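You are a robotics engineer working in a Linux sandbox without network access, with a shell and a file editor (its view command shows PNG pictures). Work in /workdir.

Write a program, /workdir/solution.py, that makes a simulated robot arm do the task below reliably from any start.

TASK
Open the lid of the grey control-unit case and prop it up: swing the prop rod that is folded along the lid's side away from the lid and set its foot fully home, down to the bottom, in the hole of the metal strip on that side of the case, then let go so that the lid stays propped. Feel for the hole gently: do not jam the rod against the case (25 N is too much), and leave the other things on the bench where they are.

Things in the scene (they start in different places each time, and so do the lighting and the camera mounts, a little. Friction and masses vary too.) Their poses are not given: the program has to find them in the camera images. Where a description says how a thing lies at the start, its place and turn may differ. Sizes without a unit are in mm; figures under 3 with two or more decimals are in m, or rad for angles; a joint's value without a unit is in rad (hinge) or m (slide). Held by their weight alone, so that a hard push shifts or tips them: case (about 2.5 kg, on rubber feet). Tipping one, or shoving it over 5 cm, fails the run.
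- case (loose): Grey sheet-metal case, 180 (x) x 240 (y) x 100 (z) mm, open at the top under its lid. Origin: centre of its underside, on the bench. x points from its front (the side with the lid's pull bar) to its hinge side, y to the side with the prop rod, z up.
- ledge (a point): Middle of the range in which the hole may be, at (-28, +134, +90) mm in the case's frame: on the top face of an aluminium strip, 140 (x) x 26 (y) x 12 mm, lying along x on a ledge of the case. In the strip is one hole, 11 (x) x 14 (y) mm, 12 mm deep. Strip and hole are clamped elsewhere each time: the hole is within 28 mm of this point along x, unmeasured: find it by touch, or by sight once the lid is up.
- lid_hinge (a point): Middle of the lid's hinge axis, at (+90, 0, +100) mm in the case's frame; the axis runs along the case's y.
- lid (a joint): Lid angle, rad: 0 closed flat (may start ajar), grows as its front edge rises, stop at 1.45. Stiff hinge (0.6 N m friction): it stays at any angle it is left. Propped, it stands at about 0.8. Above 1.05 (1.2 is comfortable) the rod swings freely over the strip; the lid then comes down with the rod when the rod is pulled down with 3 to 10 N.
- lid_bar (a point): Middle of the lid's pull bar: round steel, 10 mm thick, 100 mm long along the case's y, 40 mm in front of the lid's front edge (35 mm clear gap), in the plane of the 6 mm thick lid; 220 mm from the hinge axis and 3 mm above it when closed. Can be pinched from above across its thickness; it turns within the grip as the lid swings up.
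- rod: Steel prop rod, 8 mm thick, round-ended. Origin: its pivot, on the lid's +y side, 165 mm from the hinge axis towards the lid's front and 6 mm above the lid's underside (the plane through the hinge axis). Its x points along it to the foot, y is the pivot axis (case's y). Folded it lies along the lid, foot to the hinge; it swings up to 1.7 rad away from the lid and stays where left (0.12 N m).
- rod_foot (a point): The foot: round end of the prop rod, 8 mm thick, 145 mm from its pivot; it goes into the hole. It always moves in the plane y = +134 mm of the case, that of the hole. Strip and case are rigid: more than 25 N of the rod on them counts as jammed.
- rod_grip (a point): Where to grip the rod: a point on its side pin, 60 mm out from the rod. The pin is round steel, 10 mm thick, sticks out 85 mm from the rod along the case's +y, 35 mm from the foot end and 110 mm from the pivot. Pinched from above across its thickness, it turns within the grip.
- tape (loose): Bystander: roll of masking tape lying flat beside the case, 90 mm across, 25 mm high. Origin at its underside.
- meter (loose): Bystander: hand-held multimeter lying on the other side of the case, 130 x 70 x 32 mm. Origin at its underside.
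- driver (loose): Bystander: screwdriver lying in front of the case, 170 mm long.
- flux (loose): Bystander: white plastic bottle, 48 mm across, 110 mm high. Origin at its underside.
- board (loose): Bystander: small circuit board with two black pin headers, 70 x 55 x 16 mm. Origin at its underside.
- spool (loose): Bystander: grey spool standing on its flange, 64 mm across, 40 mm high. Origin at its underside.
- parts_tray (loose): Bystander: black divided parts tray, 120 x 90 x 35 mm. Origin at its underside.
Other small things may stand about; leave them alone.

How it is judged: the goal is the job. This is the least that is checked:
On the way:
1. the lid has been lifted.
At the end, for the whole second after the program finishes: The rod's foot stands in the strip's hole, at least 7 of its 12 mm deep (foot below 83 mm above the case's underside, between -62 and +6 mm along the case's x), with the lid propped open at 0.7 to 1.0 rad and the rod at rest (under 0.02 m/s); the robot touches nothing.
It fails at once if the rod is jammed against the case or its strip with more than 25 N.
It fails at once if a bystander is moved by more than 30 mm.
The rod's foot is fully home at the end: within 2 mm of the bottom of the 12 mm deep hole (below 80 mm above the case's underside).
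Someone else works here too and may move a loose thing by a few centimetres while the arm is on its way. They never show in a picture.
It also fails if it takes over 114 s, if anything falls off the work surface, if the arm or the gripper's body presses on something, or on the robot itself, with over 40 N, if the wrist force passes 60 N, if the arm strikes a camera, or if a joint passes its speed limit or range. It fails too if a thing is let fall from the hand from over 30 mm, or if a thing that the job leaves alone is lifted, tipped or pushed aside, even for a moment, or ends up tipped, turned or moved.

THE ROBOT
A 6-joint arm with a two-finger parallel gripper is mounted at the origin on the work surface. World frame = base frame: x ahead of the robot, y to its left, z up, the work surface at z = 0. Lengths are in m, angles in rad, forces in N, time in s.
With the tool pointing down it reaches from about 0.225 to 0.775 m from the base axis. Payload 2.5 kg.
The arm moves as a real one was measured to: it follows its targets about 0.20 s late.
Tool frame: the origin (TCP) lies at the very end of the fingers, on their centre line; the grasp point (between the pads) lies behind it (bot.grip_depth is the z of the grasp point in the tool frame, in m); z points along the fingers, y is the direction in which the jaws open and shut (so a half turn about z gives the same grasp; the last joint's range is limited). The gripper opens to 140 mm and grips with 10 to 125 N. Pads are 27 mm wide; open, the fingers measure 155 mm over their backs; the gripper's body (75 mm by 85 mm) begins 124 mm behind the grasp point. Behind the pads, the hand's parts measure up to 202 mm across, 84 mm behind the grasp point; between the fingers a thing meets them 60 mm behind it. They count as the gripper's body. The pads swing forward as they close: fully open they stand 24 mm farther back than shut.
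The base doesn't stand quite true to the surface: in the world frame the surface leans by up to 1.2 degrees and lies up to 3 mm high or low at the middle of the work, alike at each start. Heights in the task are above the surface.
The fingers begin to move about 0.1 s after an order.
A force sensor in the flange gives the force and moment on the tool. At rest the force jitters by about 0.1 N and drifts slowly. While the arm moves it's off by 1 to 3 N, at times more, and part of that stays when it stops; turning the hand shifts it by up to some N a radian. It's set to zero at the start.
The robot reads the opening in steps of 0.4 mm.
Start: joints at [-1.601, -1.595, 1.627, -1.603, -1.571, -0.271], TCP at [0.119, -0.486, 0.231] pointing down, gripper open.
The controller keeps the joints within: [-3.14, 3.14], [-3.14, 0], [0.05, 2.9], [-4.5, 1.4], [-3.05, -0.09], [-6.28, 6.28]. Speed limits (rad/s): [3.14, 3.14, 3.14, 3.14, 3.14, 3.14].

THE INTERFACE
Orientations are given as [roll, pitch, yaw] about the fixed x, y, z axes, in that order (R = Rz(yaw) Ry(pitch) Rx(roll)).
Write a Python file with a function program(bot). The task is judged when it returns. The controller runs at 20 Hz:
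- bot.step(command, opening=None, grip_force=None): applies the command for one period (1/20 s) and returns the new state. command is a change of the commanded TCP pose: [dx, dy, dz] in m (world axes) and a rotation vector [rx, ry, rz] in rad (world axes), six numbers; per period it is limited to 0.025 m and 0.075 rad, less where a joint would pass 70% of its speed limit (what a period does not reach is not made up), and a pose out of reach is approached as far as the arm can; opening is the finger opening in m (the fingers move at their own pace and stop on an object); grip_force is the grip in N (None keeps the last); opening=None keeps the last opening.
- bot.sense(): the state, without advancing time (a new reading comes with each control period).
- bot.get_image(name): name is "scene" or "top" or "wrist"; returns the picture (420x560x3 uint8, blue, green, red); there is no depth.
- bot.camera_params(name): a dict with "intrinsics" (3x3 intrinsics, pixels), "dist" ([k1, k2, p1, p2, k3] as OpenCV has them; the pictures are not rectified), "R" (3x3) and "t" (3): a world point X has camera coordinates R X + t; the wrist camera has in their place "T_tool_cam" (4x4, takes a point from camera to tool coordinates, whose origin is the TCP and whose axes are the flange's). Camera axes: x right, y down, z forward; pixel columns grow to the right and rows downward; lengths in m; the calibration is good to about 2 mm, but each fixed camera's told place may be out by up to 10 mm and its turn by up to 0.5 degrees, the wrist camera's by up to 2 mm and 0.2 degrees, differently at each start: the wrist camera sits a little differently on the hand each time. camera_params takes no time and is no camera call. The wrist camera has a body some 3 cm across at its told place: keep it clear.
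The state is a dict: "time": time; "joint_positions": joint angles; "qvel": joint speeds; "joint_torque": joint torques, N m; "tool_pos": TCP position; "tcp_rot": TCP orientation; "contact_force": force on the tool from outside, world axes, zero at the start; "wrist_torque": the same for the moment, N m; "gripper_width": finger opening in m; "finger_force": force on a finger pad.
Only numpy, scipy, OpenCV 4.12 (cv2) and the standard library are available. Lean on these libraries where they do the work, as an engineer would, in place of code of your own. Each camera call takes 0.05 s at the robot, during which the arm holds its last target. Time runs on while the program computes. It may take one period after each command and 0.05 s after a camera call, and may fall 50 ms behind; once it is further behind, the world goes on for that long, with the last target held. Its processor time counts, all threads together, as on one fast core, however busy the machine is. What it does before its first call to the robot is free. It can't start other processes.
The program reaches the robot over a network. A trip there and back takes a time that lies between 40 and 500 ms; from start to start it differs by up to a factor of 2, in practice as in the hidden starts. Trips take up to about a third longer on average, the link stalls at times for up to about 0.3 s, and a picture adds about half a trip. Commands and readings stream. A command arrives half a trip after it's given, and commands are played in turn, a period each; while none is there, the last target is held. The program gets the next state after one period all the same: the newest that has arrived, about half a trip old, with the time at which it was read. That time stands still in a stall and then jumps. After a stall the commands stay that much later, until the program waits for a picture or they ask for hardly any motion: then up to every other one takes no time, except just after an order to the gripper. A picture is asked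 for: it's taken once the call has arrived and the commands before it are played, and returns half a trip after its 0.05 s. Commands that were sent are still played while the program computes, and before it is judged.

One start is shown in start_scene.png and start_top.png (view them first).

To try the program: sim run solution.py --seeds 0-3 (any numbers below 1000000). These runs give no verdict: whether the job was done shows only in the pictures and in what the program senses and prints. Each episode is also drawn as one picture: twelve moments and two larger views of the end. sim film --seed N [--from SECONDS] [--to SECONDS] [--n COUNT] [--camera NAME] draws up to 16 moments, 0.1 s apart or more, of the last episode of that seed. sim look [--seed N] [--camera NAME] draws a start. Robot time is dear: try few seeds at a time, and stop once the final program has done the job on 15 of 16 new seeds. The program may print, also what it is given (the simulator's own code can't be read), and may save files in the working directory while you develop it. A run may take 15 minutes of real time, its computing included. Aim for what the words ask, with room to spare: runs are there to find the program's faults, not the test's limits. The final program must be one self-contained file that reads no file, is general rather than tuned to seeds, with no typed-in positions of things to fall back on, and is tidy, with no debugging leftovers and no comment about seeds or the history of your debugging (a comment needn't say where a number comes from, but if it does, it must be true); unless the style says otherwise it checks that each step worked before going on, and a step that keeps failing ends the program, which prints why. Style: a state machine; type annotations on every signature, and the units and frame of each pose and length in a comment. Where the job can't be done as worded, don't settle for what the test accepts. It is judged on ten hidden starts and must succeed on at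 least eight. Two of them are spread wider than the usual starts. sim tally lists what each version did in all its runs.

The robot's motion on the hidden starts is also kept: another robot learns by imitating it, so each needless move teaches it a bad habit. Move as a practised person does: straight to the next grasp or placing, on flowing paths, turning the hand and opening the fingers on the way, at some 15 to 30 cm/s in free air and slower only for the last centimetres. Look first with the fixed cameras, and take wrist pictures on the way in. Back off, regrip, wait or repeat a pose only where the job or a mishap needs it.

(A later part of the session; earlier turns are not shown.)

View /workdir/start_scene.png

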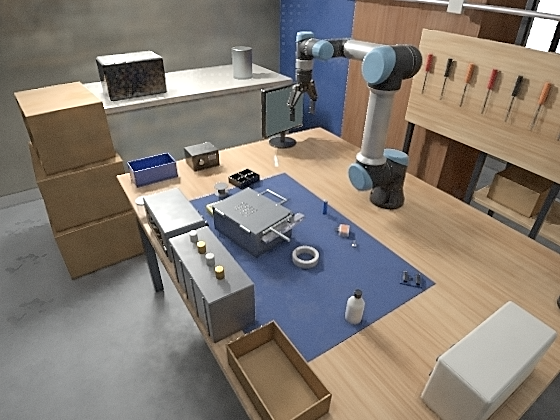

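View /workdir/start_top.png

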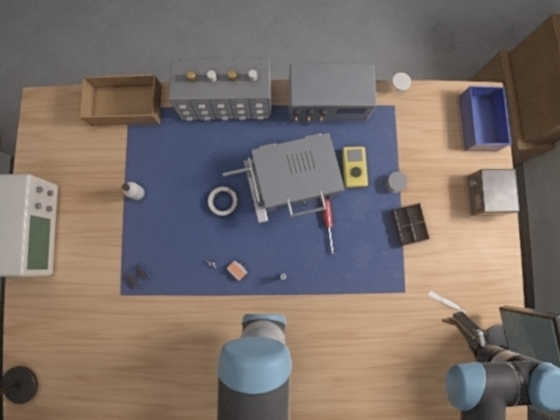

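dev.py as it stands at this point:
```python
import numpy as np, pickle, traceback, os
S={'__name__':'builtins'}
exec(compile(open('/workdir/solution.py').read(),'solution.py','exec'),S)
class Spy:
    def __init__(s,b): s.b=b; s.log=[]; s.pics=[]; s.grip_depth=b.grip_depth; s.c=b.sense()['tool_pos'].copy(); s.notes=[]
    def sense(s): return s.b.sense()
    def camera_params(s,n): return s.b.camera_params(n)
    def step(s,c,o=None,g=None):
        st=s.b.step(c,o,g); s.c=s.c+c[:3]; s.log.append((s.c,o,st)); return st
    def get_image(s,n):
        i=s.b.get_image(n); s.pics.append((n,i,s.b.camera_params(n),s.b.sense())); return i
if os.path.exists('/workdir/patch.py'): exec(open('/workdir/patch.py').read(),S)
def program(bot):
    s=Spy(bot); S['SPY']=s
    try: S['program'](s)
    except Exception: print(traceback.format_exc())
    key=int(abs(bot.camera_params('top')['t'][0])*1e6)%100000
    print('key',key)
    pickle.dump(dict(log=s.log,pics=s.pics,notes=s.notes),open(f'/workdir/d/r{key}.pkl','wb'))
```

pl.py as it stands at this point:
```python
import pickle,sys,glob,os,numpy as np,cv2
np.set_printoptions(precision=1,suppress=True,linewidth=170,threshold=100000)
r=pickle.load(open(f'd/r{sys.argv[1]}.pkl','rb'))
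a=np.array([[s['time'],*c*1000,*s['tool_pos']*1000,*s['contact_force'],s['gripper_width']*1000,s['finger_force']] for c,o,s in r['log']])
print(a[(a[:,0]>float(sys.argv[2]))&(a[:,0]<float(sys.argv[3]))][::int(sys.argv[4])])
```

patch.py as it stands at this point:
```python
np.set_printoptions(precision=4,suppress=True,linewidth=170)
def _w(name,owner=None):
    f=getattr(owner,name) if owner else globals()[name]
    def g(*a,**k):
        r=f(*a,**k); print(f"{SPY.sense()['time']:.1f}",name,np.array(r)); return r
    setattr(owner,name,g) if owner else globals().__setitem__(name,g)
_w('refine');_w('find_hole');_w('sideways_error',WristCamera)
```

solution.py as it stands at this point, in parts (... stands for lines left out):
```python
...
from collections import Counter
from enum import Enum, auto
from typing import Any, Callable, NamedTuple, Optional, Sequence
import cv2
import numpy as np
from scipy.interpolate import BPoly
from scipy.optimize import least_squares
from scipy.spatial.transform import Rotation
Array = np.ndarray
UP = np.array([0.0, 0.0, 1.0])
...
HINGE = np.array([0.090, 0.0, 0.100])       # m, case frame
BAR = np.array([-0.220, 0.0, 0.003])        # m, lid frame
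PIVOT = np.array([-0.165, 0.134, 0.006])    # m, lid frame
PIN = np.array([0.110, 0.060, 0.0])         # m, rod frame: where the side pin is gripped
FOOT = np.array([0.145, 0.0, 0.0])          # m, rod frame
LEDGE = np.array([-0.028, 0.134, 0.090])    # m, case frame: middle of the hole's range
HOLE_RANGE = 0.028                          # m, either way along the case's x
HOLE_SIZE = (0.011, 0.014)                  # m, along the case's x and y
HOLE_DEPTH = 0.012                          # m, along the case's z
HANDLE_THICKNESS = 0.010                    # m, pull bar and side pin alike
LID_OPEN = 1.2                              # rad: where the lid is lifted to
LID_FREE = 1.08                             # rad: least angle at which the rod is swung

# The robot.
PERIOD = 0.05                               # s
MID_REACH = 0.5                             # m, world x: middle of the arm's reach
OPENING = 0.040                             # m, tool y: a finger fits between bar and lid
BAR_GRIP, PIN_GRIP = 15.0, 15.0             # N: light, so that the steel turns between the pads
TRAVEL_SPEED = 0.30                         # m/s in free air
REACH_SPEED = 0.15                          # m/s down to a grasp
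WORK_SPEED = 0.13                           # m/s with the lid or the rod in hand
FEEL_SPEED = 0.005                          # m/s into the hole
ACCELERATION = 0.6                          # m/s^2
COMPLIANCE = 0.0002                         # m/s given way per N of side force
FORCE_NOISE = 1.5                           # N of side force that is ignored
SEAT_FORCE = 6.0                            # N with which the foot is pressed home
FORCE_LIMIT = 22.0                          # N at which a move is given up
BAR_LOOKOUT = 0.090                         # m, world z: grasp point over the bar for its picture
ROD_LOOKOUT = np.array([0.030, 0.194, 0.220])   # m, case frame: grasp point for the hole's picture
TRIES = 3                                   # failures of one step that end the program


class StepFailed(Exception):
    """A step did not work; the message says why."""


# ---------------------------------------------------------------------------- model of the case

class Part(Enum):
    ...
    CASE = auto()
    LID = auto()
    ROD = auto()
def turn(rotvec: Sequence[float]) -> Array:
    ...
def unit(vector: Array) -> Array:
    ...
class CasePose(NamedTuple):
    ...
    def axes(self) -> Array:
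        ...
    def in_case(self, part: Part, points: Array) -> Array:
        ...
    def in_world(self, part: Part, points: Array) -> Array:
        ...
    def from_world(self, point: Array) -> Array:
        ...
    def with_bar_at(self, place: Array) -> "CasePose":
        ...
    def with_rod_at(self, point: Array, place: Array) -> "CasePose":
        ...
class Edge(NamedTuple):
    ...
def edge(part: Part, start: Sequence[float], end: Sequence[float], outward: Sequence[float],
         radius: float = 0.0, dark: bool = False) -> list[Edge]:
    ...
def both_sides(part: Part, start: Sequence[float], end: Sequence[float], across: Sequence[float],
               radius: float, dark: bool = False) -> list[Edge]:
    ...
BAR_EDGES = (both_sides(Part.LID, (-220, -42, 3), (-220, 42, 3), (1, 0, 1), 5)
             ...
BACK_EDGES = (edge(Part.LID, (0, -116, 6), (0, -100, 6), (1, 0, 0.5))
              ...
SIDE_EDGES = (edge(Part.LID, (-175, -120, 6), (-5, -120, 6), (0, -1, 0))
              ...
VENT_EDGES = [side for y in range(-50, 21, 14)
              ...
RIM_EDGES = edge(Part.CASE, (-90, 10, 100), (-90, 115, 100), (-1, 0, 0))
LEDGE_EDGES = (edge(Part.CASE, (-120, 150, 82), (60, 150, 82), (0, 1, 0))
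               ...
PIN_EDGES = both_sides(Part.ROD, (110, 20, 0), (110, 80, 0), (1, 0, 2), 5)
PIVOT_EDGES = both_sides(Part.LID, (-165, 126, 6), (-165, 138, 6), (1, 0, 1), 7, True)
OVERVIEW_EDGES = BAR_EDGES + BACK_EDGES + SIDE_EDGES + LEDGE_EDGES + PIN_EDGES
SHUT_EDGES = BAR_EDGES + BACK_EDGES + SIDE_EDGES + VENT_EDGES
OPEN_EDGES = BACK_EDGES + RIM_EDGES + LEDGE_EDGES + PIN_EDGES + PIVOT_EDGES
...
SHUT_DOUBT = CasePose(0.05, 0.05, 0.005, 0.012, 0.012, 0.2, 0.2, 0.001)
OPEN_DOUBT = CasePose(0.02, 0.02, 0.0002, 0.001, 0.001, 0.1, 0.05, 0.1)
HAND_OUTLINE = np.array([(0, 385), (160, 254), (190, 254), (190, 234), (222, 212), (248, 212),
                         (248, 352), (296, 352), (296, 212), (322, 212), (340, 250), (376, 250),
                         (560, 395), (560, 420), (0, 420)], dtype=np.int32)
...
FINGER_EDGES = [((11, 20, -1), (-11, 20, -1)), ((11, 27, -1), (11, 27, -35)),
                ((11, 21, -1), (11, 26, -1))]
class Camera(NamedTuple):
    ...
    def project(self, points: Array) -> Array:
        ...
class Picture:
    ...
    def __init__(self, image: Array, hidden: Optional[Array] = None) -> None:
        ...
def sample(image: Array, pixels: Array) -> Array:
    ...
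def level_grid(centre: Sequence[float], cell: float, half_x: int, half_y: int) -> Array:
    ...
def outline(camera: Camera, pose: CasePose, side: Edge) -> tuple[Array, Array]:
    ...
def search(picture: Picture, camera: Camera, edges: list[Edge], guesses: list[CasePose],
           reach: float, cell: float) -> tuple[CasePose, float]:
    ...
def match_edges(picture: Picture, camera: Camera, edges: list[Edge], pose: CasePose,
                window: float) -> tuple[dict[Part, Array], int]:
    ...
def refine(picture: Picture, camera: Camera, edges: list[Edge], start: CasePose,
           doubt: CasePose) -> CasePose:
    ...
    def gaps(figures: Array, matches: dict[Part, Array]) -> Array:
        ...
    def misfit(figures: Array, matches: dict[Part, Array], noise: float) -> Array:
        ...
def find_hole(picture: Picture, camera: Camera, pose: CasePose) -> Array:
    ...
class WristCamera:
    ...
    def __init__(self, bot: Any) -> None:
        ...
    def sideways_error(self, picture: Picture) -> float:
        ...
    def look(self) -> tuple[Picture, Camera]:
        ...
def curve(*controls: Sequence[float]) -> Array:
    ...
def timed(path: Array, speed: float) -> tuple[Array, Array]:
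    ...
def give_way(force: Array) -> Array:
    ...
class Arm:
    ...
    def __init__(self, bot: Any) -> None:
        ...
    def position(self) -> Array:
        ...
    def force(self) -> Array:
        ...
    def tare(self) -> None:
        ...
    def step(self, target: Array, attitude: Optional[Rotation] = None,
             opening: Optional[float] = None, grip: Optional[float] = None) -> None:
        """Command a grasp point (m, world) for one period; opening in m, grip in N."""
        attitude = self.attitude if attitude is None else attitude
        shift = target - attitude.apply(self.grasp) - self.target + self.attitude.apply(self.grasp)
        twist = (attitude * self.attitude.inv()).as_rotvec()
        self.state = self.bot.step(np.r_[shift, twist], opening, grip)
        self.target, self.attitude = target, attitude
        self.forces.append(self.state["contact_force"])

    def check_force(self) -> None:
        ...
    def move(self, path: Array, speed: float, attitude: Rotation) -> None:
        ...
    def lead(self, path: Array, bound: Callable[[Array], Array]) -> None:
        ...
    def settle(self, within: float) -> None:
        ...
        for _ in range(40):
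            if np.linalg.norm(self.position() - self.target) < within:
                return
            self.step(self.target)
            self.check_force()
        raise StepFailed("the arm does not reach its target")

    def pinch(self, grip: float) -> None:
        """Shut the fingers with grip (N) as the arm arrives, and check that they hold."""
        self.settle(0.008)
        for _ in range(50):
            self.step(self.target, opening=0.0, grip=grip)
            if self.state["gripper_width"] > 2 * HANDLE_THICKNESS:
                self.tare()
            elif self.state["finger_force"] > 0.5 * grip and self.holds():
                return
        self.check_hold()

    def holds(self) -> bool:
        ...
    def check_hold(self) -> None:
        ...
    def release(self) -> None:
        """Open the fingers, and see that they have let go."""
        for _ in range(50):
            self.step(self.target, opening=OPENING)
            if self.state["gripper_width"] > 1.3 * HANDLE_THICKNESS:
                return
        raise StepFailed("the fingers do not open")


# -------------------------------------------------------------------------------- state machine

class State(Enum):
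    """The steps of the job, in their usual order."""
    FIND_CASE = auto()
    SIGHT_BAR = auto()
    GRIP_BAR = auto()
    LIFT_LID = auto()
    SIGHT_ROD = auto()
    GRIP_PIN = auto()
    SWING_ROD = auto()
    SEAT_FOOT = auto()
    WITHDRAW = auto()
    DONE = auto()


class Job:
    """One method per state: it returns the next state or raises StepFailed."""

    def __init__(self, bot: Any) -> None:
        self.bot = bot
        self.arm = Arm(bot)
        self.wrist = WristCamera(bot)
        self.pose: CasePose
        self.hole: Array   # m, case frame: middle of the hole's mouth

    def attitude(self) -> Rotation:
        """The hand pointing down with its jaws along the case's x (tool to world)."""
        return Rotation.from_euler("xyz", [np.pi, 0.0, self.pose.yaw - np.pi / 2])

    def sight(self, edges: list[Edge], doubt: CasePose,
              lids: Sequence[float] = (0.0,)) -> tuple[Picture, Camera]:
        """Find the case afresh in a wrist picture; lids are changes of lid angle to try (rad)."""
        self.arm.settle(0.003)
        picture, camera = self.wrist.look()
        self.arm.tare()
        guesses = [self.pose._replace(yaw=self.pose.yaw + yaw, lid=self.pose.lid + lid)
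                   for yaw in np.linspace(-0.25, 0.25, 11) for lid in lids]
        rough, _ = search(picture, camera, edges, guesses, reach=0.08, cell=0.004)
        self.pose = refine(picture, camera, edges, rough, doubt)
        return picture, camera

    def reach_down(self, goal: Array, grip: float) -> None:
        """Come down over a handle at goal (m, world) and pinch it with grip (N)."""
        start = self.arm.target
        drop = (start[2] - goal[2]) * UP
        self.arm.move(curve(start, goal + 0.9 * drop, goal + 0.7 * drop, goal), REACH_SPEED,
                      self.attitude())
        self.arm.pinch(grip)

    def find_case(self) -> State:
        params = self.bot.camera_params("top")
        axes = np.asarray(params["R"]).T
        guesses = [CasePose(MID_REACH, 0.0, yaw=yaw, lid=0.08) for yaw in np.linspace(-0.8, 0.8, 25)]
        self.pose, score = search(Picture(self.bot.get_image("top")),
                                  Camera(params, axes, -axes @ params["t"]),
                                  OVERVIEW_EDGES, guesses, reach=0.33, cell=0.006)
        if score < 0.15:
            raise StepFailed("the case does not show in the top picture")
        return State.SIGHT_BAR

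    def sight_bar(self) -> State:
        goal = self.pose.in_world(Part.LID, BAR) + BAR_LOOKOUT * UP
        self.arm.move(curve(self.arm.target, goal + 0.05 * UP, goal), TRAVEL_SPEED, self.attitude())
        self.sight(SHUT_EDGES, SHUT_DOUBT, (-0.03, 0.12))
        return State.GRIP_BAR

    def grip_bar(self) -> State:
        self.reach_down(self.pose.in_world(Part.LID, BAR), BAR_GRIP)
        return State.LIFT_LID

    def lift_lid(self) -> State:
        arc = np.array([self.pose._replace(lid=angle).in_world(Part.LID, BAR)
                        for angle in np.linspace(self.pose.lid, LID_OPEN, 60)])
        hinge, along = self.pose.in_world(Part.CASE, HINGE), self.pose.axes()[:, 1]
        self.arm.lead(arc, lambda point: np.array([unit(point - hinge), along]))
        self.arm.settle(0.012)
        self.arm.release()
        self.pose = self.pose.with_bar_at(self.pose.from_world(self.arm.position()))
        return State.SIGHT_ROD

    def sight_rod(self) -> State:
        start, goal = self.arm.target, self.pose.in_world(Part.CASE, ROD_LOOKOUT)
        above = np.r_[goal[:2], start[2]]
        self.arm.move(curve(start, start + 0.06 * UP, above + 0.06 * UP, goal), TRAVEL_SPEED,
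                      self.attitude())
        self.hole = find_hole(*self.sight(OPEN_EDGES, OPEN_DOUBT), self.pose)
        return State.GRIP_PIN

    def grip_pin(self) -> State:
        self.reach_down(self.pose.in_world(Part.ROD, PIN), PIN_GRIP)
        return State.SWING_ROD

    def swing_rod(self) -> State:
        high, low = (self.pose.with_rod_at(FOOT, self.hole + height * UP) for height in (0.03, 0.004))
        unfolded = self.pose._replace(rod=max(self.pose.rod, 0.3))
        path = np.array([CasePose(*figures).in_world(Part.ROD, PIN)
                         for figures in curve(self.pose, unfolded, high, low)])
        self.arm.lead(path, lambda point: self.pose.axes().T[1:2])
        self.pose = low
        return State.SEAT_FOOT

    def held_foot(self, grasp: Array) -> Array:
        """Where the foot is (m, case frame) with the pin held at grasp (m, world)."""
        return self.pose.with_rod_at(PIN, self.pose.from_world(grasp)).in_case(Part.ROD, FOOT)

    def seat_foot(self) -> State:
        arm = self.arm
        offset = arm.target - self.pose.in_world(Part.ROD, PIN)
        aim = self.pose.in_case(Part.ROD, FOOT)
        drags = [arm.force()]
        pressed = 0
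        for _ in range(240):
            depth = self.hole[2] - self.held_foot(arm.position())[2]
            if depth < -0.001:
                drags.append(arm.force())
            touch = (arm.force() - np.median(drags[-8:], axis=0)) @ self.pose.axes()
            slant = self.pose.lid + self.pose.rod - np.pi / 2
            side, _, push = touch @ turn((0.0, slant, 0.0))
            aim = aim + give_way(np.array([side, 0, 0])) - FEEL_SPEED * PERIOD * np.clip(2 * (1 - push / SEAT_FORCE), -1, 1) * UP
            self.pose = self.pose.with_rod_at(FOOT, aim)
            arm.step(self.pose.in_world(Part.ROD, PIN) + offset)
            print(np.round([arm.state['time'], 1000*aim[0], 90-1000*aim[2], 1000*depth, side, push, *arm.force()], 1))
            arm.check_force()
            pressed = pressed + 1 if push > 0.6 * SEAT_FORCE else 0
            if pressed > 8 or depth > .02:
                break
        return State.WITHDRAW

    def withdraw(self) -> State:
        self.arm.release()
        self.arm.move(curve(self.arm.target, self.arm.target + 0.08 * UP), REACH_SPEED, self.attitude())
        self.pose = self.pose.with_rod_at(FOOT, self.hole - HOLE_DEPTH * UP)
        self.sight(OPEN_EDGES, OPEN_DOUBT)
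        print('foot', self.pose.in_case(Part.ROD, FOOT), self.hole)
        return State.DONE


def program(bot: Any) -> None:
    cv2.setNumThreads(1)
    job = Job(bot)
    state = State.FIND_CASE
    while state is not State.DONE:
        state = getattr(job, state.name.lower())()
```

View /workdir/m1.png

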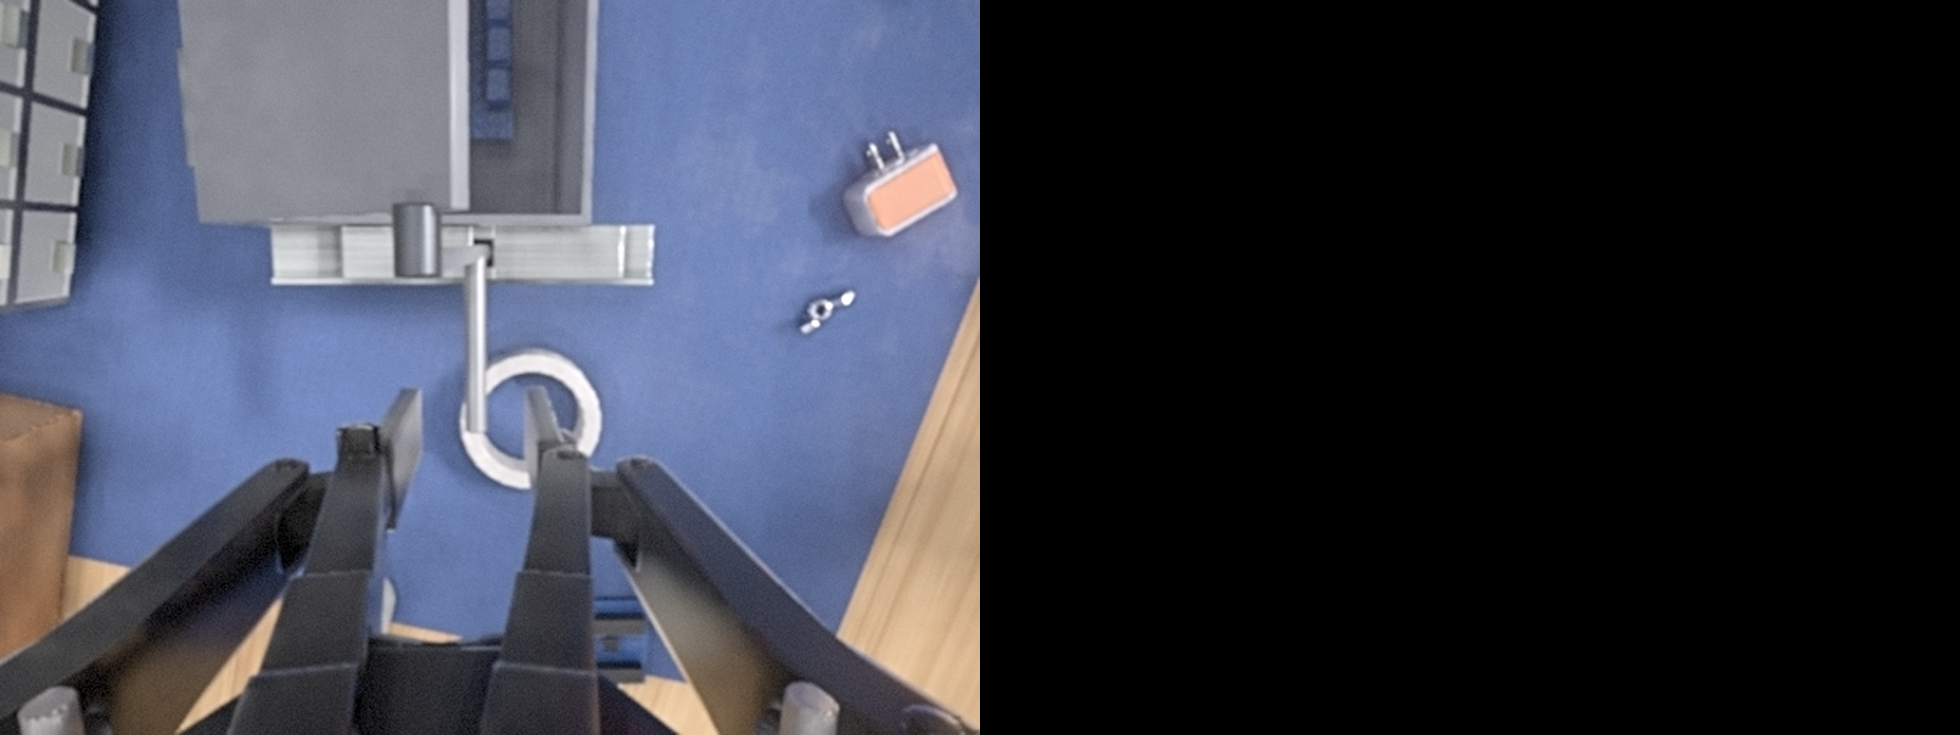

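```bash
cd /workdir; cat > ed.py <<'E'
s=open('solution.py').read()
def rep(a,b):
    global s
    assert s.count(a)==1,a
    s=s.replace(a,b)
a=s.index('LID_OPEN = '); b=s.index('class StepFailed')
s=s[:a]+'''ROLL = 0.0045                               # m, world z, that either rolls on a pad per rad turned
LID_OPEN = 1.2                              # rad: where the lid is lifted to
LID_FREE = 1.05                             # rad: least angle at which the rod swings freely

# The robot.
PERIOD = 0.05                               # s
MID_REACH = 0.5                             # m, world x: middle of the arm's reach
OPENING = 0.040                             # m, tool y: a finger fits between bar and lid
GRIP = 15.0                                 # N: light, so that the steel turns between the pads
FINGER_FLEX = 0.001                         # m, case x: how far the fingers trail the swung rod
TRAVEL_SPEED = 0.30                         # m/s in free air
REACH_SPEED = 0.15                          # m/s to and from a grasp
WORK_SPEED = 0.13                           # m/s with the lid or the rod in hand
FEEL_SPEED = 0.004                          # m/s into the hole
ACCELERATION = 0.6                          # m/s^2
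COMPLIANCE = 0.00025                        # m/s given way per N of side force
FORCE_NOISE = 1.5                           # N of side force that is ignored
TOUCH_FORCE = 4.0                           # N of quick rise along the rod: the foot has landed
BIND_FORCE = 10.0                           # N of slow rise along the rod: the foot is stuck
FORCE_LIMIT = 22.0                          # N at which a move is given up
BAR_LOOKOUT = 0.090                         # m, world z: grasp point over the bar for its picture
ROD_LOOKOUT = np.array([0.03, 0.194, 0.22])  # m, case frame: grasp point for the hole's picture
PIN_CLEARANCE = 0.070                       # m, world z: how far the hand rises off the pin
PROBE_STEP = 0.003                          # m, case x: spacing of further tries at the hole
TRIES = 4                                   # failures of one step that end the program


'''+s[b:]
rep('self.settle(0.008)','self.settle(0.02)')
rep('''        """Open the fingers, and see that they have let go."""
        for _ in range(50):
            self.step(self.target, opening=OPENING)
            if self.state["gripper_width"] > 1.3''','''        """Open the fingers, and see that they have let go."""
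        for _ in range(50):
            self.step(self.target, opening=OPENING)
            if self.state["gripper_width"] > 1.2''')
a=s.index('class State(Enum)')
s=s[:a]+'''class State(Enum):
    """The steps of the job in their usual order, then the two that only a mishap calls for."""
    FIND_CASE = auto()
    SIGHT_BAR = auto()
    GRIP_BAR = auto()
    LIFT_LID = auto()
    SIGHT_ROD = auto()
    GRIP_PIN = auto()
    SWING_ROD = auto()
    SEAT_FOOT = auto()
    WITHDRAW = auto()
    CHECK_PROP = auto()
    DONE = auto()
    CLEAR_VIEW = auto()
    SHIFT_FOOT = auto()


class Job:
    """One method per state: it returns the next state or raises StepFailed."""

    pose: CasePose   # the latest estimate; from FIND_CASE on
    hole: Array      # m, case frame: middle of the hole's mouth; from SIGHT_ROD on

    def __init__(self, bot: Any) -> None:
        self.bot = bot
        self.arm = Arm(bot)
        self.wrist = WristCamera(bot)
        self.start = (self.arm.target, self.arm.attitude)   # grasp point (m) and attitude, world
        self.pinch_angle = 0.0   # rad: lid plus rod angle when the pin was gripped
        self.felt_bottom = False
        self.failures: Counter[State] = Counter()

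    def run(self) -> None:
        """Step through the states until the lid is propped or a step keeps failing."""
        # For each state: what it does, and where the job goes on if that fails.
        table: dict[State, tuple[Callable[[], State], State]] = {
            State.FIND_CASE: (self.find_case, State.FIND_CASE),
            State.SIGHT_BAR: (self.sight_bar, State.CLEAR_VIEW),
            State.GRIP_BAR: (self.grip_bar, State.SIGHT_BAR),
            State.LIFT_LID: (self.lift_lid, State.SIGHT_BAR),
            State.SIGHT_ROD: (self.sight_rod, State.SIGHT_ROD),
            State.GRIP_PIN: (self.grip_pin, State.WITHDRAW),
            State.SWING_ROD: (self.swing_rod, State.WITHDRAW),
            State.SEAT_FOOT: (self.seat_foot, State.SHIFT_FOOT),
            State.WITHDRAW: (self.withdraw, State.WITHDRAW),
            State.CHECK_PROP: (self.check_prop, State.GRIP_PIN),
            State.CLEAR_VIEW: (self.clear_view, State.FIND_CASE),
            State.SHIFT_FOOT: (self.shift_foot, State.WITHDRAW),
        }
        state = State.FIND_CASE
        while state is not State.DONE:
            action, recovery = table[state]
            try:
                state = action()
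            except StepFailed as reason:
                print(f"{state.name} failed: {reason}")
                self.failures[state] += 1
                if self.failures[state] >= TRIES:
                    print(f"Giving up: {state.name} failed {TRIES} times.")
                    self.arm.step(self.arm.target, opening=OPENING)
                    return
                state = recovery
        print(f"The lid is propped at {self.pose.lid:.2f} rad with the rod's foot home.")

    def attitude(self) -> Rotation:
        """The hand pointing down with its jaws along the case's x (tool to world)."""
        return Rotation.from_euler("xyz", [np.pi, 0.0, self.pose.yaw - np.pi / 2])

    def sight(self, edges: list[Edge], doubt: CasePose,
              lids: Sequence[float] = (0.0,)) -> tuple[Picture, Camera]:
        """Find the case afresh in a wrist picture; lids are changes of lid angle to try (rad)."""
        self.arm.settle(0.006)
        picture, camera = self.wrist.look()
        self.arm.tare()
        guesses = [self.pose._replace(yaw=self.pose.yaw + yaw, lid=self.pose.lid + lid)
                   for yaw in np.linspace(-0.25, 0.25, 11) for lid in lids]
        rough, _ = search(picture, camera, edges, guesses, reach=0.08, cell=0.004)
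        self.pose = refine(picture, camera, edges, rough, doubt)
        return picture, camera

    def hop(self, goal: Array, rise: float, attitude: Rotation) -> None:
        """Let go, and arch over to goal (m, world), aiming rise (m) above the higher end."""
        if self.arm.state["gripper_width"] < 1.2 * HANDLE_THICKNESS:
            self.arm.release()
        start = self.arm.target
        top = max(start[2], goal[2]) + rise   # m, world z
        self.arm.move(curve(start, np.r_[start[:2], top], np.r_[goal[:2], top], goal),
                      TRAVEL_SPEED, attitude)

    def reach_down(self, goal: Array) -> None:
        """Come down over the bar or pin at goal (m, world) and pinch it."""
        start = self.arm.target
        drop = (start[2] - goal[2]) * UP   # m, world
        self.arm.move(curve(start, goal + drop, goal + 0.8 * drop, goal), REACH_SPEED,
                      self.attitude())
        self.arm.pinch()

    def hand_on_pin(self, pose: CasePose) -> Array:
        """The grasp point (m, world) that holds the rod as in pose; the pin rolls up the pads."""
        rolled = ROLL * (pose.lid + pose.rod - self.pinch_angle)   # m, world z
        return pose.in_world(Part.ROD, PIN) - rolled * UP

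    def poised(self, height: float, aside: float = 0.0) -> CasePose:
        """The pose with the foot a height over the hole, and aside along x (m, case frame)."""
        home = self.pose.with_rod_at(FOOT, self.hole - HOLE_DEPTH * UP)
        # A slanting rod has most room when it crosses the hole's middle halfway down.
        slant = HOLE_DEPTH / 2 * np.cos(home.lid + home.rod)   # m, case x
        return self.pose.with_rod_at(FOOT, self.hole + (slant - FINGER_FLEX + aside, 0.0, height))

    def lead_rod(self, *controls: CasePose) -> None:
        """Lead rod and lid along the Bezier curve of their angles, to the last of the poses."""
        path = np.array([self.hand_on_pin(CasePose(*figures))
                         for figures in curve(self.pose, *controls)])   # m, world
        along = self.pose.axes()[:, 1]
        path += ((self.arm.target - path[0]) @ along) * along
        try:
            self.arm.lead(path, lambda point: along[None])
        except StepFailed:
            self.pose = self.pose.with_rod_at(PIN, self.pose.from_world(self.arm.position()))
            raise
        self.pose = controls[-1]

    def find_case(self) -> State:
        """Find the case roughly, anywhere in reach, with the top camera."""
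        params = self.bot.camera_params("top")
        axes = np.asarray(params["R"]).T
        guesses = [CasePose(MID_REACH, 0.0, yaw=yaw, lid=0.08)
                   for yaw in np.linspace(-0.8, 0.8, 33)]
        self.pose, score = search(Picture(self.bot.get_image("top")),
                                  Camera(params, axes, -axes @ params["t"]),
                                  OVERVIEW_EDGES, guesses, reach=0.3, cell=0.006)
        if score < 0.15:
            raise StepFailed("the case does not show in the top picture")
        return State.SIGHT_BAR

    def sight_bar(self) -> State:
        """Travel to just over the pull bar, and measure the case and its lid from there."""
        self.hop(self.pose.in_world(Part.LID, BAR) + BAR_LOOKOUT * UP, 0.0, self.attitude())
        self.sight(SHUT_EDGES, SHUT_DOUBT, lids=(-0.03, 0.12))
        return State.GRIP_BAR

    def grip_bar(self) -> State:
        """Pinch the middle of the pull bar."""
        self.reach_down(self.pose.in_world(Part.LID, BAR))
        return State.LIFT_LID

    def lift_lid(self) -> State:
        """Swing the lid up about its hinge and let go; the bar rolls down the pads."""
        arc = np.array([self.pose._replace(lid=lid).in_world(Part.LID, BAR)
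                        + ROLL * (lid - self.pose.lid) * UP
                        for lid in np.linspace(self.pose.lid, LID_OPEN, 60)])   # m, world
        hinge = self.pose.in_world(Part.CASE, HINGE)                            # m, world
        along = self.pose.axes()[:, 1]
        try:
            self.arm.lead(arc, lambda point: np.array([unit(point - hinge), along]))
            self.arm.settle(0.02)
            self.arm.release()
        finally:
            self.pose = self.pose.with_bar_at(self.pose.from_world(self.arm.position()))
        return State.SIGHT_ROD

    def sight_rod(self) -> State:
        """Cross to the rod's side, check that the lid is up, and find the pin and the hole."""
        if self.pose.lid < LID_FREE:
            return State.SIGHT_BAR
        aside = np.array([-0.015 * self.failures[State.SIGHT_ROD], 0.0, 0.0])   # m, case frame
        self.hop(self.pose.in_world(Part.CASE, ROD_LOOKOUT + aside), 0.06, self.attitude())
        picture, camera = self.sight(OPEN_EDGES, OPEN_DOUBT)
        if self.pose.lid < LID_FREE:
            raise StepFailed(f"the lid stands at only {self.pose.lid:.2f} rad")
        self.hole = find_hole(picture, camera, self.pose)
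        return State.GRIP_PIN

    def grip_pin(self) -> State:
        """Pinch the rod's side pin."""
        self.felt_bottom = False
        self.reach_down(self.pose.in_world(Part.ROD, PIN))
        self.pinch_angle = self.pose.lid + self.pose.rod
        return State.SWING_ROD

    def swing_rod(self) -> State:
        """Unfold the rod, then draw the lid down with it until the foot is over the hole."""
        unfolded = self.pose._replace(rod=max(self.pose.rod, 0.3))
        self.lead_rod(unfolded, self.poised(0.03), self.poised(0.003))
        return State.SEAT_FOOT

    def seat_foot(self) -> State:
        """Lower the foot, giving way to the hole's rim, until it lands; that must be the bottom."""
        arm = self.arm
        offset = arm.target - self.hand_on_pin(self.pose)   # m, world
        aim = self.pose.in_case(Part.ROD, FOOT)             # m, case frame: the commanded foot
        felt: list[Array] = []                              # N, rod frame
        drag = None                                         # N, rod frame: the joints' friction
        while aim[2] > self.hole[2] - 2 * HOLE_DEPTH:
            lag = arm.position()[2] - arm.target[2]         # m, world z
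            depth = self.hole[2] - aim[2] - lag             # m below the hole's mouth
            felt.append(arm.force() @ self.pose.axes() @ turn((0, self.pose.lid + self.pose.rod, 0)))
            if drag is None or depth < -0.003:
                drag = np.median(felt[-6:], axis=0)
            quick = (np.median(felt[-16:], axis=0) - felt[-1])[0]
            slow = (drag - felt[-1])[0]
            if depth > -0.004 and (quick > TOUCH_FORCE or slow > BIND_FORCE):
                arm.step(arm.target + 0.8 * lag * UP)
                if depth < 0.7 * HOLE_DEPTH or quick <= TOUCH_FORCE:
                    raise StepFailed(f"the foot is held up at a depth of {1000 * depth:.0f} mm")
                self.felt_bottom = True
                self.pose = self.pose.with_rod_at(FOOT, np.r_[aim[:2], self.hole[2] - HOLE_DEPTH])
                return State.WITHDRAW
            side = np.array([(drag - felt[-1])[2], 0.0, 0.0])   # N, case frame
            aim = aim + give_way(side) - FEEL_SPEED * PERIOD * UP
            self.pose = self.pose.with_rod_at(FOOT, aim)
            arm.step(self.hand_on_pin(self.pose) + offset)
            arm.check_force()
            arm.check_hold()
        raise StepFailed("no bottom was felt")

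    def withdraw(self) -> State:
        """Let go of the pin, rise clear of it, and see how lid and rod stand."""
        self.arm.release()
        level = self.pose.in_world(Part.ROD, PIN)[2] + PIN_CLEARANCE   # m, world z
        self.arm.move(curve(self.arm.target, np.r_[self.arm.target[:2], level]), REACH_SPEED,
                      self.arm.attitude)
        self.sight(OPEN_EDGES, OPEN_DOUBT)
        return State.CHECK_PROP if self.felt_bottom else State.GRIP_PIN

    def check_prop(self) -> State:
        """Confirm by the last picture that the foot has stayed at the bottom of the hole."""
        aside, _, above = self.pose.in_case(Part.ROD, FOOT) - self.hole + HOLE_DEPTH * UP   # m, case
        if abs(aside) > HOLE_SIZE[0] / 2 or above > 0.002:
            raise StepFailed(f"the foot shows {1000 * above:.0f} mm above the hole's bottom "
                             f"and {1000 * aside:.0f} mm aside")
        return State.DONE

    def clear_view(self) -> State:
        """Take the arm out of the top camera's view of the case."""
        place, attitude = self.start
        self.hop(place, 0.0, attitude)
        return State.FIND_CASE

    def shift_foot(self) -> State:
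        """Lift the foot and poise it a little to one side, then the other, farther each time."""
        misses = self.failures[State.SEAT_FOOT]
        aside = PROBE_STEP * ((misses + 1) // 2) * (-1) ** misses   # m, case x
        lifted = self.pose.in_case(Part.ROD, FOOT)                  # m, case frame
        lifted[2] = self.hole[2] + 0.008
        self.lead_rod(self.pose.with_rod_at(FOOT, lifted), self.poised(0.008, aside),
                      self.poised(0.004, aside))
        self.arm.settle(0.002)
        return State.SEAT_FOOT


def program(bot: Any) -> None:
    """Open the case's lid and prop it up."""
    cv2.setNumThreads(1)
    Job(bot).run()
'''
rep('''def pinch(self, grip: float) -> None:
        """Shut the fingers with grip (N) as''','''def pinch(self) -> None:
        """Shut the fingers as''')
rep('opening=0.0, grip=grip)','opening=0.0)')
rep('0.5 * grip and','0.5 * GRIP and')
rep('''opening: Optional[float] = None, grip: Optional[float] = None) -> None:
        """Command a grasp point (m, world) for one period; opening in m, grip in N."""''','''opening: Optional[float] = None) -> None:
        """Command a grasp point (m, world) and a finger opening (m, tool y) for one period."""''')
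rep('opening, grip)','opening, GRIP)')
open('solution.py','w').write(s)
E
python3 ed.py
cat >> patch.py <<'E'
def _st(name):
    f=getattr(Job,name)
    def g(self):
        n=len(self.arm.forces)
        try: return f(self)
        finally:
            F=np.array(self.arm.forces[n-1:])-self.arm.bias; F=F@self.pose.axes(); i=np.linalg.norm(F,axis=1).argmax()
            x=''
            if name=='seat_foot': x=f"depth {1000*(.012+self.hand_on_pin(self.pose)[2]-self.arm.position()[2]):.1f} F {F[10::14].round(1).tolist()}"
            if name=='check_prop': x=f"foot {(1000*(self.pose.in_case(Part.ROD,FOOT)-self.hole)).round(1)}"
            if name=='find_case': x=np.array(self.pose)
            print(f"{SPY.sense()['time']:.1f}   ",name,'peak',F[i].round(1),x)
    setattr(Job,name,g)
for _n in 'find_case grip_bar lift_lid grip_pin swing_rod seat_foot withdraw check_prop shift_foot'.split(): _st(_n)
E
sim run dev.py --seeds 0-3
```

```text
seed 0: ran (21.71 s, 0.41 s of it while the program computed)
  peaks (forces smoothed over 0.04 s; joint_speed as a share of its limit): {'wrist_N': 17.81, 'joint_speed': 0.3}
  printed:
    0.4    find_case peak [0. 0. 0.] [ 0.566 -0.108  0.     0.     0.    -0.1    0.08   0.   ]
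    3.5 sideways_error -0.001
    3.6 refine [ 0.5542 -0.108   0.0003  0.0034 -0.0002 -0.1002  0.1338  0.    ]
    5.2    grip_bar peak [-0.9  0.   2.2] 
    8.0    lift_lid peak [-12.4   3.9   4. ] 
    10.3 sideways_error -0.0008
    10.4 refine [ 0.5537 -0.107   0.0001  0.003  -0.0005 -0.1017  1.1816  0.0402]
    10.4 find_hole [-0.0107  0.134   0.09  ]
    12.1    grip_pin peak [ 0.4 -1.5 -1.8] 
    13.0    swing_rod peak [ 3.  -2.8  3.2] 
    18.1    seat_foot peak [-2.1 -3.6 10.5] depth 14.8 F [[0.8, -2.5, 2.6], [0.6, -3.2, 4.0], [0.0, -3.5, 4.4], [-0.7, -4.1, 4.9], [-0.9, -3.2, 4.5], [-0.9, -3.7, 4.5], [-1.3, -3.8, 3.8]]
    20.2 sideways_error -0.001
    20.3 refine [ 0.5529 -0.1072 -0.0001  0.0025 -0.0005 -0.1007  0.7816  0.6995]
    20.3    withdraw peak [-3.  -4.3 16.6] 
    20.3    check_prop peak [ 0.3 -0.2  0. ] foot [  0.8   0.  -13.9]
    The lid is propped at 0.78 rad with the rod's foot home.
    key 61752
seed 1: ran (23.02 s, 0.44 s of it while the program computed)
  peaks (forces smoothed over 0.04 s; joint_speed as a share of its limit): {'wrist_N': 18.64, 'joint_speed': 0.25}
  printed:
    0.5    find_case peak [0. 0. 0.] [0.62  0.066 0.    0.    0.    0.25  0.08  0.   ]
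    4.1 sideways_error -0.0024000000000000002
    4.2 refine [0.6267 0.0525 0.0001 0.0022 0.0004 0.2249 0.0538 0.    ]
    5.9    grip_bar peak [-2.8  0.7  1.5] 
    8.9    lift_lid peak [-9.6  4.4 -0.4] 
    11.3 sideways_error -0.0024000000000000002
    11.3 refine [ 0.6252  0.0531 -0.0001  0.0018  0.      0.226   1.1915  0.0481]
    11.3 find_hole [-0.0387  0.134   0.09  ]
    13.1    grip_pin peak [-0.7  0.5  3. ] 
    14.2    swing_rod peak [ 4.7 -1.6  3. ] 
    19.3    seat_foot peak [-2.  -4.1 10.6] depth 14.3 F [[2.8, -3.2, 0.7], [2.3, -3.6, 1.5], [1.2, -3.8, 1.9], [0.8, -3.4, 3.0], [0.5, -3.5, 2.9], [0.2, -3.8, 4.3], [0.1, -4.2, 4.1]]
    21.5 sideways_error -0.0022
    21.6 refine [ 0.6252  0.0526 -0.0001  0.0019 -0.0001  0.2275  0.7826  0.9013]
    21.6    withdraw peak [-3.6 -4.3 18.6] 
    21.6    check_prop peak [0.6 0.5 0. ] foot [ -0.4   0.  -13.5]
    The lid is propped at 0.78 rad with the rod's foot home.
    key 36603
seed 2: ran (21.21 s, 0.47 s of it while the program computed)
  peaks (forces smoothed over 0.04 s; joint_speed as a share of its limit): {'wrist_N': 18.25, 'joint_speed': 0.22}
  printed:
    0.4    find_case peak [0. 0. 0.] [ 0.614 -0.138  0.     0.     0.     0.25   0.08   0.   ]
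    3.2 sideways_error -0.0012000000000000001
    3.4 refine [ 0.5989 -0.1408 -0.0009  0.0001  0.0007  0.2032  0.1188  0.    ]
    4.9    grip_bar peak [-2.8  1.  -0.1] 
    7.6    lift_lid peak [-10.6   5.4   3.8] 
    9.8 sideways_error -0.0006000000000000001
    9.9 refine [ 0.5983 -0.1404 -0.001  -0.0001  0.0004  0.2051  1.183   0.0312]
    9.9 find_hole [-0.0215  0.134   0.09  ]
    11.6    grip_pin peak [-0.4 -0.2  1.7] 
    12.6    swing_rod peak [ 4.8 -1.6 -0.2] 
    17.7    seat_foot peak [-1.  -2.9  8.8] depth 14.6 F [[2.8, -3.3, 1.7], [1.6, -3.2, 2.7], [1.4, -3.1, 3.7], [0.0, -2.6, 4.2], [-0.2, -2.8, 4.7], [0.6, -3.5, 4.2], [-0.3, -3.2, 4.1]]
    19.6 sideways_error -0.0006000000000000001
    19.8 refine [ 0.5978 -0.1405 -0.001  -0.0001  0.0002  0.2043  0.7906  0.7801]
    19.8    withdraw peak [-3.  -2.2 18.5] 
    19.8    check_prop peak [ 0.3 -0.1  0. ] foot [ -0.3   0.  -13.5]
    The lid is propped at 0.79 rad with the rod's foot home.
    key 73600
seed 3: ran (21.82 s, 0.43 s of it while the program computed)
  peaks (forces smoothed over 0.04 s; joint_speed as a share of its limit): {'wrist_N': 22.59, 'joint_speed': 0.26}
  printed:
    0.4    find_case peak [0. 0. 0.] [ 0.542 -0.144  0.     0.     0.     0.1    0.08   0.   ]
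    3.3 sideways_error -0.0018000000000000002
    3.4 refine [ 0.5377 -0.1369  0.0004  0.0017  0.      0.0963  0.0664  0.    ]
    5.0    grip_bar peak [ 2.2 -0.6  0.3] 
    7.9    lift_lid peak [-11.    4.9   6.2] 
    10.1 sideways_error -0.0012000000000000001
    10.2 refine [ 0.5382 -0.1358  0.0001  0.0011 -0.0004  0.1015  1.1836  0.0316]
    10.2 find_hole [-0.0503  0.134   0.09  ]
    11.9    grip_pin peak [1.4 1.6 0.3] 
    13.0    swing_rod peak [4.1 1.3 4.3] 
    18.1    seat_foot peak [-1.5 -1.5 11.5] depth 14.1 F [[4.2, -1.5, 0.8], [2.6, -1.5, 1.8], [1.8, -1.7, 2.1], [2.2, -2.3, 2.5], [1.6, -2.1, 3.4], [1.3, -2.0, 3.4], [0.7, -1.6, 4.2]]
    20.3 sideways_error -0.0012000000000000001
    20.4 refine [ 0.5375 -0.1365  0.      0.0009 -0.0005  0.1012  0.7672  0.9886]
    20.4    withdraw peak [-4.8 -0.8 22.2] 
    20.4    check_prop peak [-1.3  0.1  0. ] foot [ -1.    0.  -13.7]
    The lid is propped at 0.77 rad with the rod's foot home.
    key 54455
seed 0 drawn, picture: /workdir/pics/film_38_0.png
seed 1 drawn, picture: /workdir/pics/film_38_1.png
seed 2 drawn, picture: /workdir/pics/film_38_2.png
seed 3 drawn, picture: /workdir/pics/film_38_3.png
4 run
```

```bash
cd /workdir; python3 pl.py 54455 17.6 18.8 1; python3 pl.py 73600 17.3 18.3 1; cat > t4.py <<'E'
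import pickle,numpy as np,sys
from scipy.spatial.transform import Rotation as R
np.set_printoptions(precision=1,suppress=True,linewidth=170)
L=pickle.load(open(f'd/r{sys.argv[1]}.pkl','rb'))['log']
L=[l for l in L if float(sys.argv[2])<l[2]['time']<float(sys.argv[3])]
C=np.array([l[0] for l in L]); C=np.vstack([np.linspace(a,b,60) for a,b in zip(C,C[1:])])
R0=R.from_euler('xyz',L[0][2]['tcp_rot'])
for c,o,s in L[::3]:
    d=s['tool_pos']-C; print(round(s['time'],1),d[np.linalg.norm(d,axis=1).argmin()]*1000,s['contact_force'],(R.from_euler('xyz',s['tcp_rot'])*R0.inv()).as_rotvec()*1000)
E
python3 t4.py 54455 4.8 8
```

View /workdir/pics/film_38_3.png

```text
[[ 17.6 472.9  52.4  88.2 473.7  52.2  90.7   0.9  -2.1   3.5   8.9  19.6]
 [ 17.7 472.9  52.4  88.  473.7  52.2  90.6   1.2  -2.5   3.4   8.9  19.6]
 [ 17.7 472.9  52.4  87.8 473.7  52.1  90.4   0.8  -2.    3.7   8.9  19.6]
 [ 17.8 472.9  52.4  87.6 473.6  52.1  90.2   1.3  -2.    3.6   8.9  19.6]
 [ 17.8 472.8  52.4  87.4 473.6  52.1  90.    0.9  -1.9   4.    8.9  19.6]
 [ 17.9 472.8  52.4  87.2 473.6  52.1  89.9   0.7  -1.7   4.8   8.9  19.7]
 [ 17.9 472.8  52.4  87.  473.6  52.1  89.8   0.4  -2.1   5.6   8.9  19.8]
 [ 17.9 472.8  52.4  86.8 473.6  52.1  89.7   0.2  -1.9   6.8   8.9  19.9]
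 [ 18.  472.7  52.4  86.7 473.6  52.1  89.6   0.1  -1.7   7.9   8.9  20. ]
 [ 18.  472.7  52.4  86.5 473.6  52.1  89.5  -0.5  -2.    9.1   8.9  20.1]
 [ 18.1 472.7  52.4  88.9 473.6  52.1  89.2  -1.4  -2.2  11.    8.9  20.3]
 [ 18.1 472.7  52.4  88.9 473.6  52.1  89.2  -1.2  -2.2  12.4   8.9  20.4]
 [ 18.2 472.7  52.4  88.9 473.6  52.1  89.1  -1.3  -2.3  13.3   8.9  20.5]
 [ 18.2 472.7  52.4  88.9 473.7  52.1  89.   -1.9  -1.9  15.    8.9  20.6]
 [ 18.3 472.7  52.4  88.9 473.7  52.1  88.9  -2.5  -1.8  17.4   8.9  20.8]
 [ 18.4 472.7  52.4  88.9 473.7  52.1  88.8  -3.1  -1.2  19.    8.9  20.9]
 [ 18.4 472.7  52.4  88.9 473.7  52.   88.6  -2.9  -2.2  19.5   8.9  21. ]
 [ 18.5 472.7  52.4  88.9 473.8  52.   88.5  -3.3  -1.7  20.8   8.9  21.1]
 [ 18.5 472.7  52.4  88.9 473.8  52.   88.5  -3.3  -1.7  20.8   8.9  21.1]
 [ 18.5 472.7  52.4  88.9 473.8  52.   88.5  -3.6  -2.1  22.2   8.9  21.2]
 [ 18.5 472.7  52.4  88.9 473.8  52.   88.4  -4.   -1.9  22.4   8.9  21.3]
 [ 18.7 472.7  52.4  88.9 473.2  52.2  88.5   0.1   0.1  -0.5  16.7   0. ]
 [ 18.7 472.7  52.4  89.1 472.8  52.4  88.4   0.   -0.1  -0.7  29.2   0. ]
 [ 18.8 472.7  52.4  90.6 472.7  52.4  88.5   0.3   0.   -0.6  39.3   0. ]]
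[[ 17.3 536.6  44.9  87.7 537.5  44.4  90.1   0.6  -3.5   4.1   8.9  19.4]
 [ 17.4 536.6  44.9  87.5 537.5  44.4  89.9   0.3  -3.4   4.3   8.9  19.4]
 [ 17.4 536.6  44.9  87.3 537.4  44.4  89.8   0.2  -3.4   4.    8.9  19.4]
 [ 17.5 536.5  44.9  87.1 537.4  44.4  89.6   0.5  -3.8   4.2   8.9  19.4]
 [ 17.5 536.5  44.8  86.9 537.4  44.4  89.5   0.5  -3.7   4.6   8.9  19.4]
 [ 17.5 536.4  44.8  86.8 537.4  44.4  89.4   0.3  -3.7   5.8   8.9  19.5]
 [ 17.6 536.4  44.8  86.6 537.4  44.4  89.2  -0.3  -3.8   8.4   8.9  19.7]
 [ 17.6 536.3  44.8  86.4 537.4  44.4  89.1   0.1  -3.8   8.2   8.9  19.7]
 [ 17.7 536.3  44.8  88.6 537.4  44.3  89.   -0.6  -3.6   9.3   8.9  19.9]
 [ 17.8 536.3  44.8  88.6 537.4  44.3  88.9  -1.   -3.3  11.2   8.9  20. ]
 [ 17.8 536.3  44.8  88.6 537.4  44.3  88.8  -1.3  -3.4  12.9   8.9  20.1]
 [ 17.9 536.3  44.8  88.6 537.4  44.3  88.7  -1.6  -3.   14.3   8.9  20.2]
 [ 17.9 536.3  44.8  88.6 537.4  44.3  88.6  -2.5  -3.5  15.9   8.9  20.4]
 [ 18.  536.3  44.8  88.6 537.4  44.3  88.4  -2.3  -3.2  16.4   8.9  20.5]
 [ 18.  536.3  44.8  88.6 537.4  44.3  88.4  -2.7  -3.   17.8   8.9  20.5]
 [ 18.1 536.3  44.8  88.6 537.4  44.3  88.3  -2.8  -2.9  18.8   8.9  20.6]
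 [ 18.1 536.3  44.8  88.6 537.3  44.3  88.5  -0.7  -3.   12.    8.9  20.1]
 [ 18.2 536.3  44.8  88.6 536.9  44.5  88.4   0.7  -0.1   0.1  14.8   0. ]
 [ 18.2 536.3  44.8  88.7 536.5  44.7  88.1   0.3  -0.2   0.4  24.9   0. ]
 [ 18.3 536.3  44.8  90.3 536.4  44.8  88.2   0.6   0.1   1.1  37.3   0. ]]
4.8 [-0.2 -0.   0. ] [ 0.2  0.  -0.3] [0. 0. 0.]
5.0 [-0.1  0.  -0. ] [-0.6 -0.2 -0. ] [-0.1 -0.2 -0. ]
5.1 [ 0.2  0.  -0. ] [1.5 0.  1. ] [-0.2 -0.7 -0. ]
5.2 [ 0.2  0.  -0. ] [1.2 0.2 0.8] [-0.2 -0.8 -0. ]
5.4 [ 0.2  0.  -0. ] [1.4 0.1 0.7] [-0.2 -0.7 -0. ]
5.5 [ 0.1  0.1 -0. ] [ 3.6 -1.2 -5.9] [ 0.2 -0.3 -0. ]
5.7 [ 0.   0.1 -0. ] [ 1.3 -1.7 -5.6] [ 0.4  0.6 -0.1]
5.8 [-0.   0.1 -0. ] [-3.2 -0.9 -5.9] [ 0.6  1.7 -0.2]
6.0 [-0.   0.1  0. ] [-6.4  1.  -4. ] [ 0.6  2.4 -0.2]
6.1 [-0.3  0.1  0.1] [-10.6  -0.3  -2.3] [ 0.7  3.3 -0.2]
6.2 [-0.3  0.2  0.1] [-11.8   1.1  -2.2] [ 0.8  3.6 -0.2]
6.4 [-0.2  0.1  0.1] [-10.4   1.2  -0.9] [ 0.6  3.2 -0.2]
6.6 [-0.2  0.1  0.1] [-11.7   1.8   3.3] [ 0.4  3.1 -0.2]
6.8 [-0.2  0.2  0.2] [-11.    3.4   3.4] [ 0.4  2.9 -0.2]
6.8 [-0.2  0.2  0.1] [-12.3   3.1   3.3] [ 0.3  2.7 -0.1]
7.0 [-0.3  0.2  0.2] [-11.2   2.1   4.9] [ 0.3  2.4 -0.1]
7.2 [-0.2  0.2  0.2] [-11.5   3.9   5.9] [ 0.3  1.9 -0. ]
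7.3 [-0.2  0.2  0.2] [-10.6   3.7   6.6] [0.2 1.5 0. ]
7.5 [-0.2  0.3  0.2] [-6.7  4.1  5.7] [0.3 0.9 0.1]
7.7 [-0.1  0.4  0.3] [-6.4  2.8  4. ] [0.3 0.8 0.2]
7.8 [-0.2  0.4  0.3] [-6.4  2.3  3. ] [0.3 0.9 0.2]
8.0 [-0.1  0.   0.1] [-0.4 -0.5 -0.6] [-0.3 -0.4 -0. ]
```

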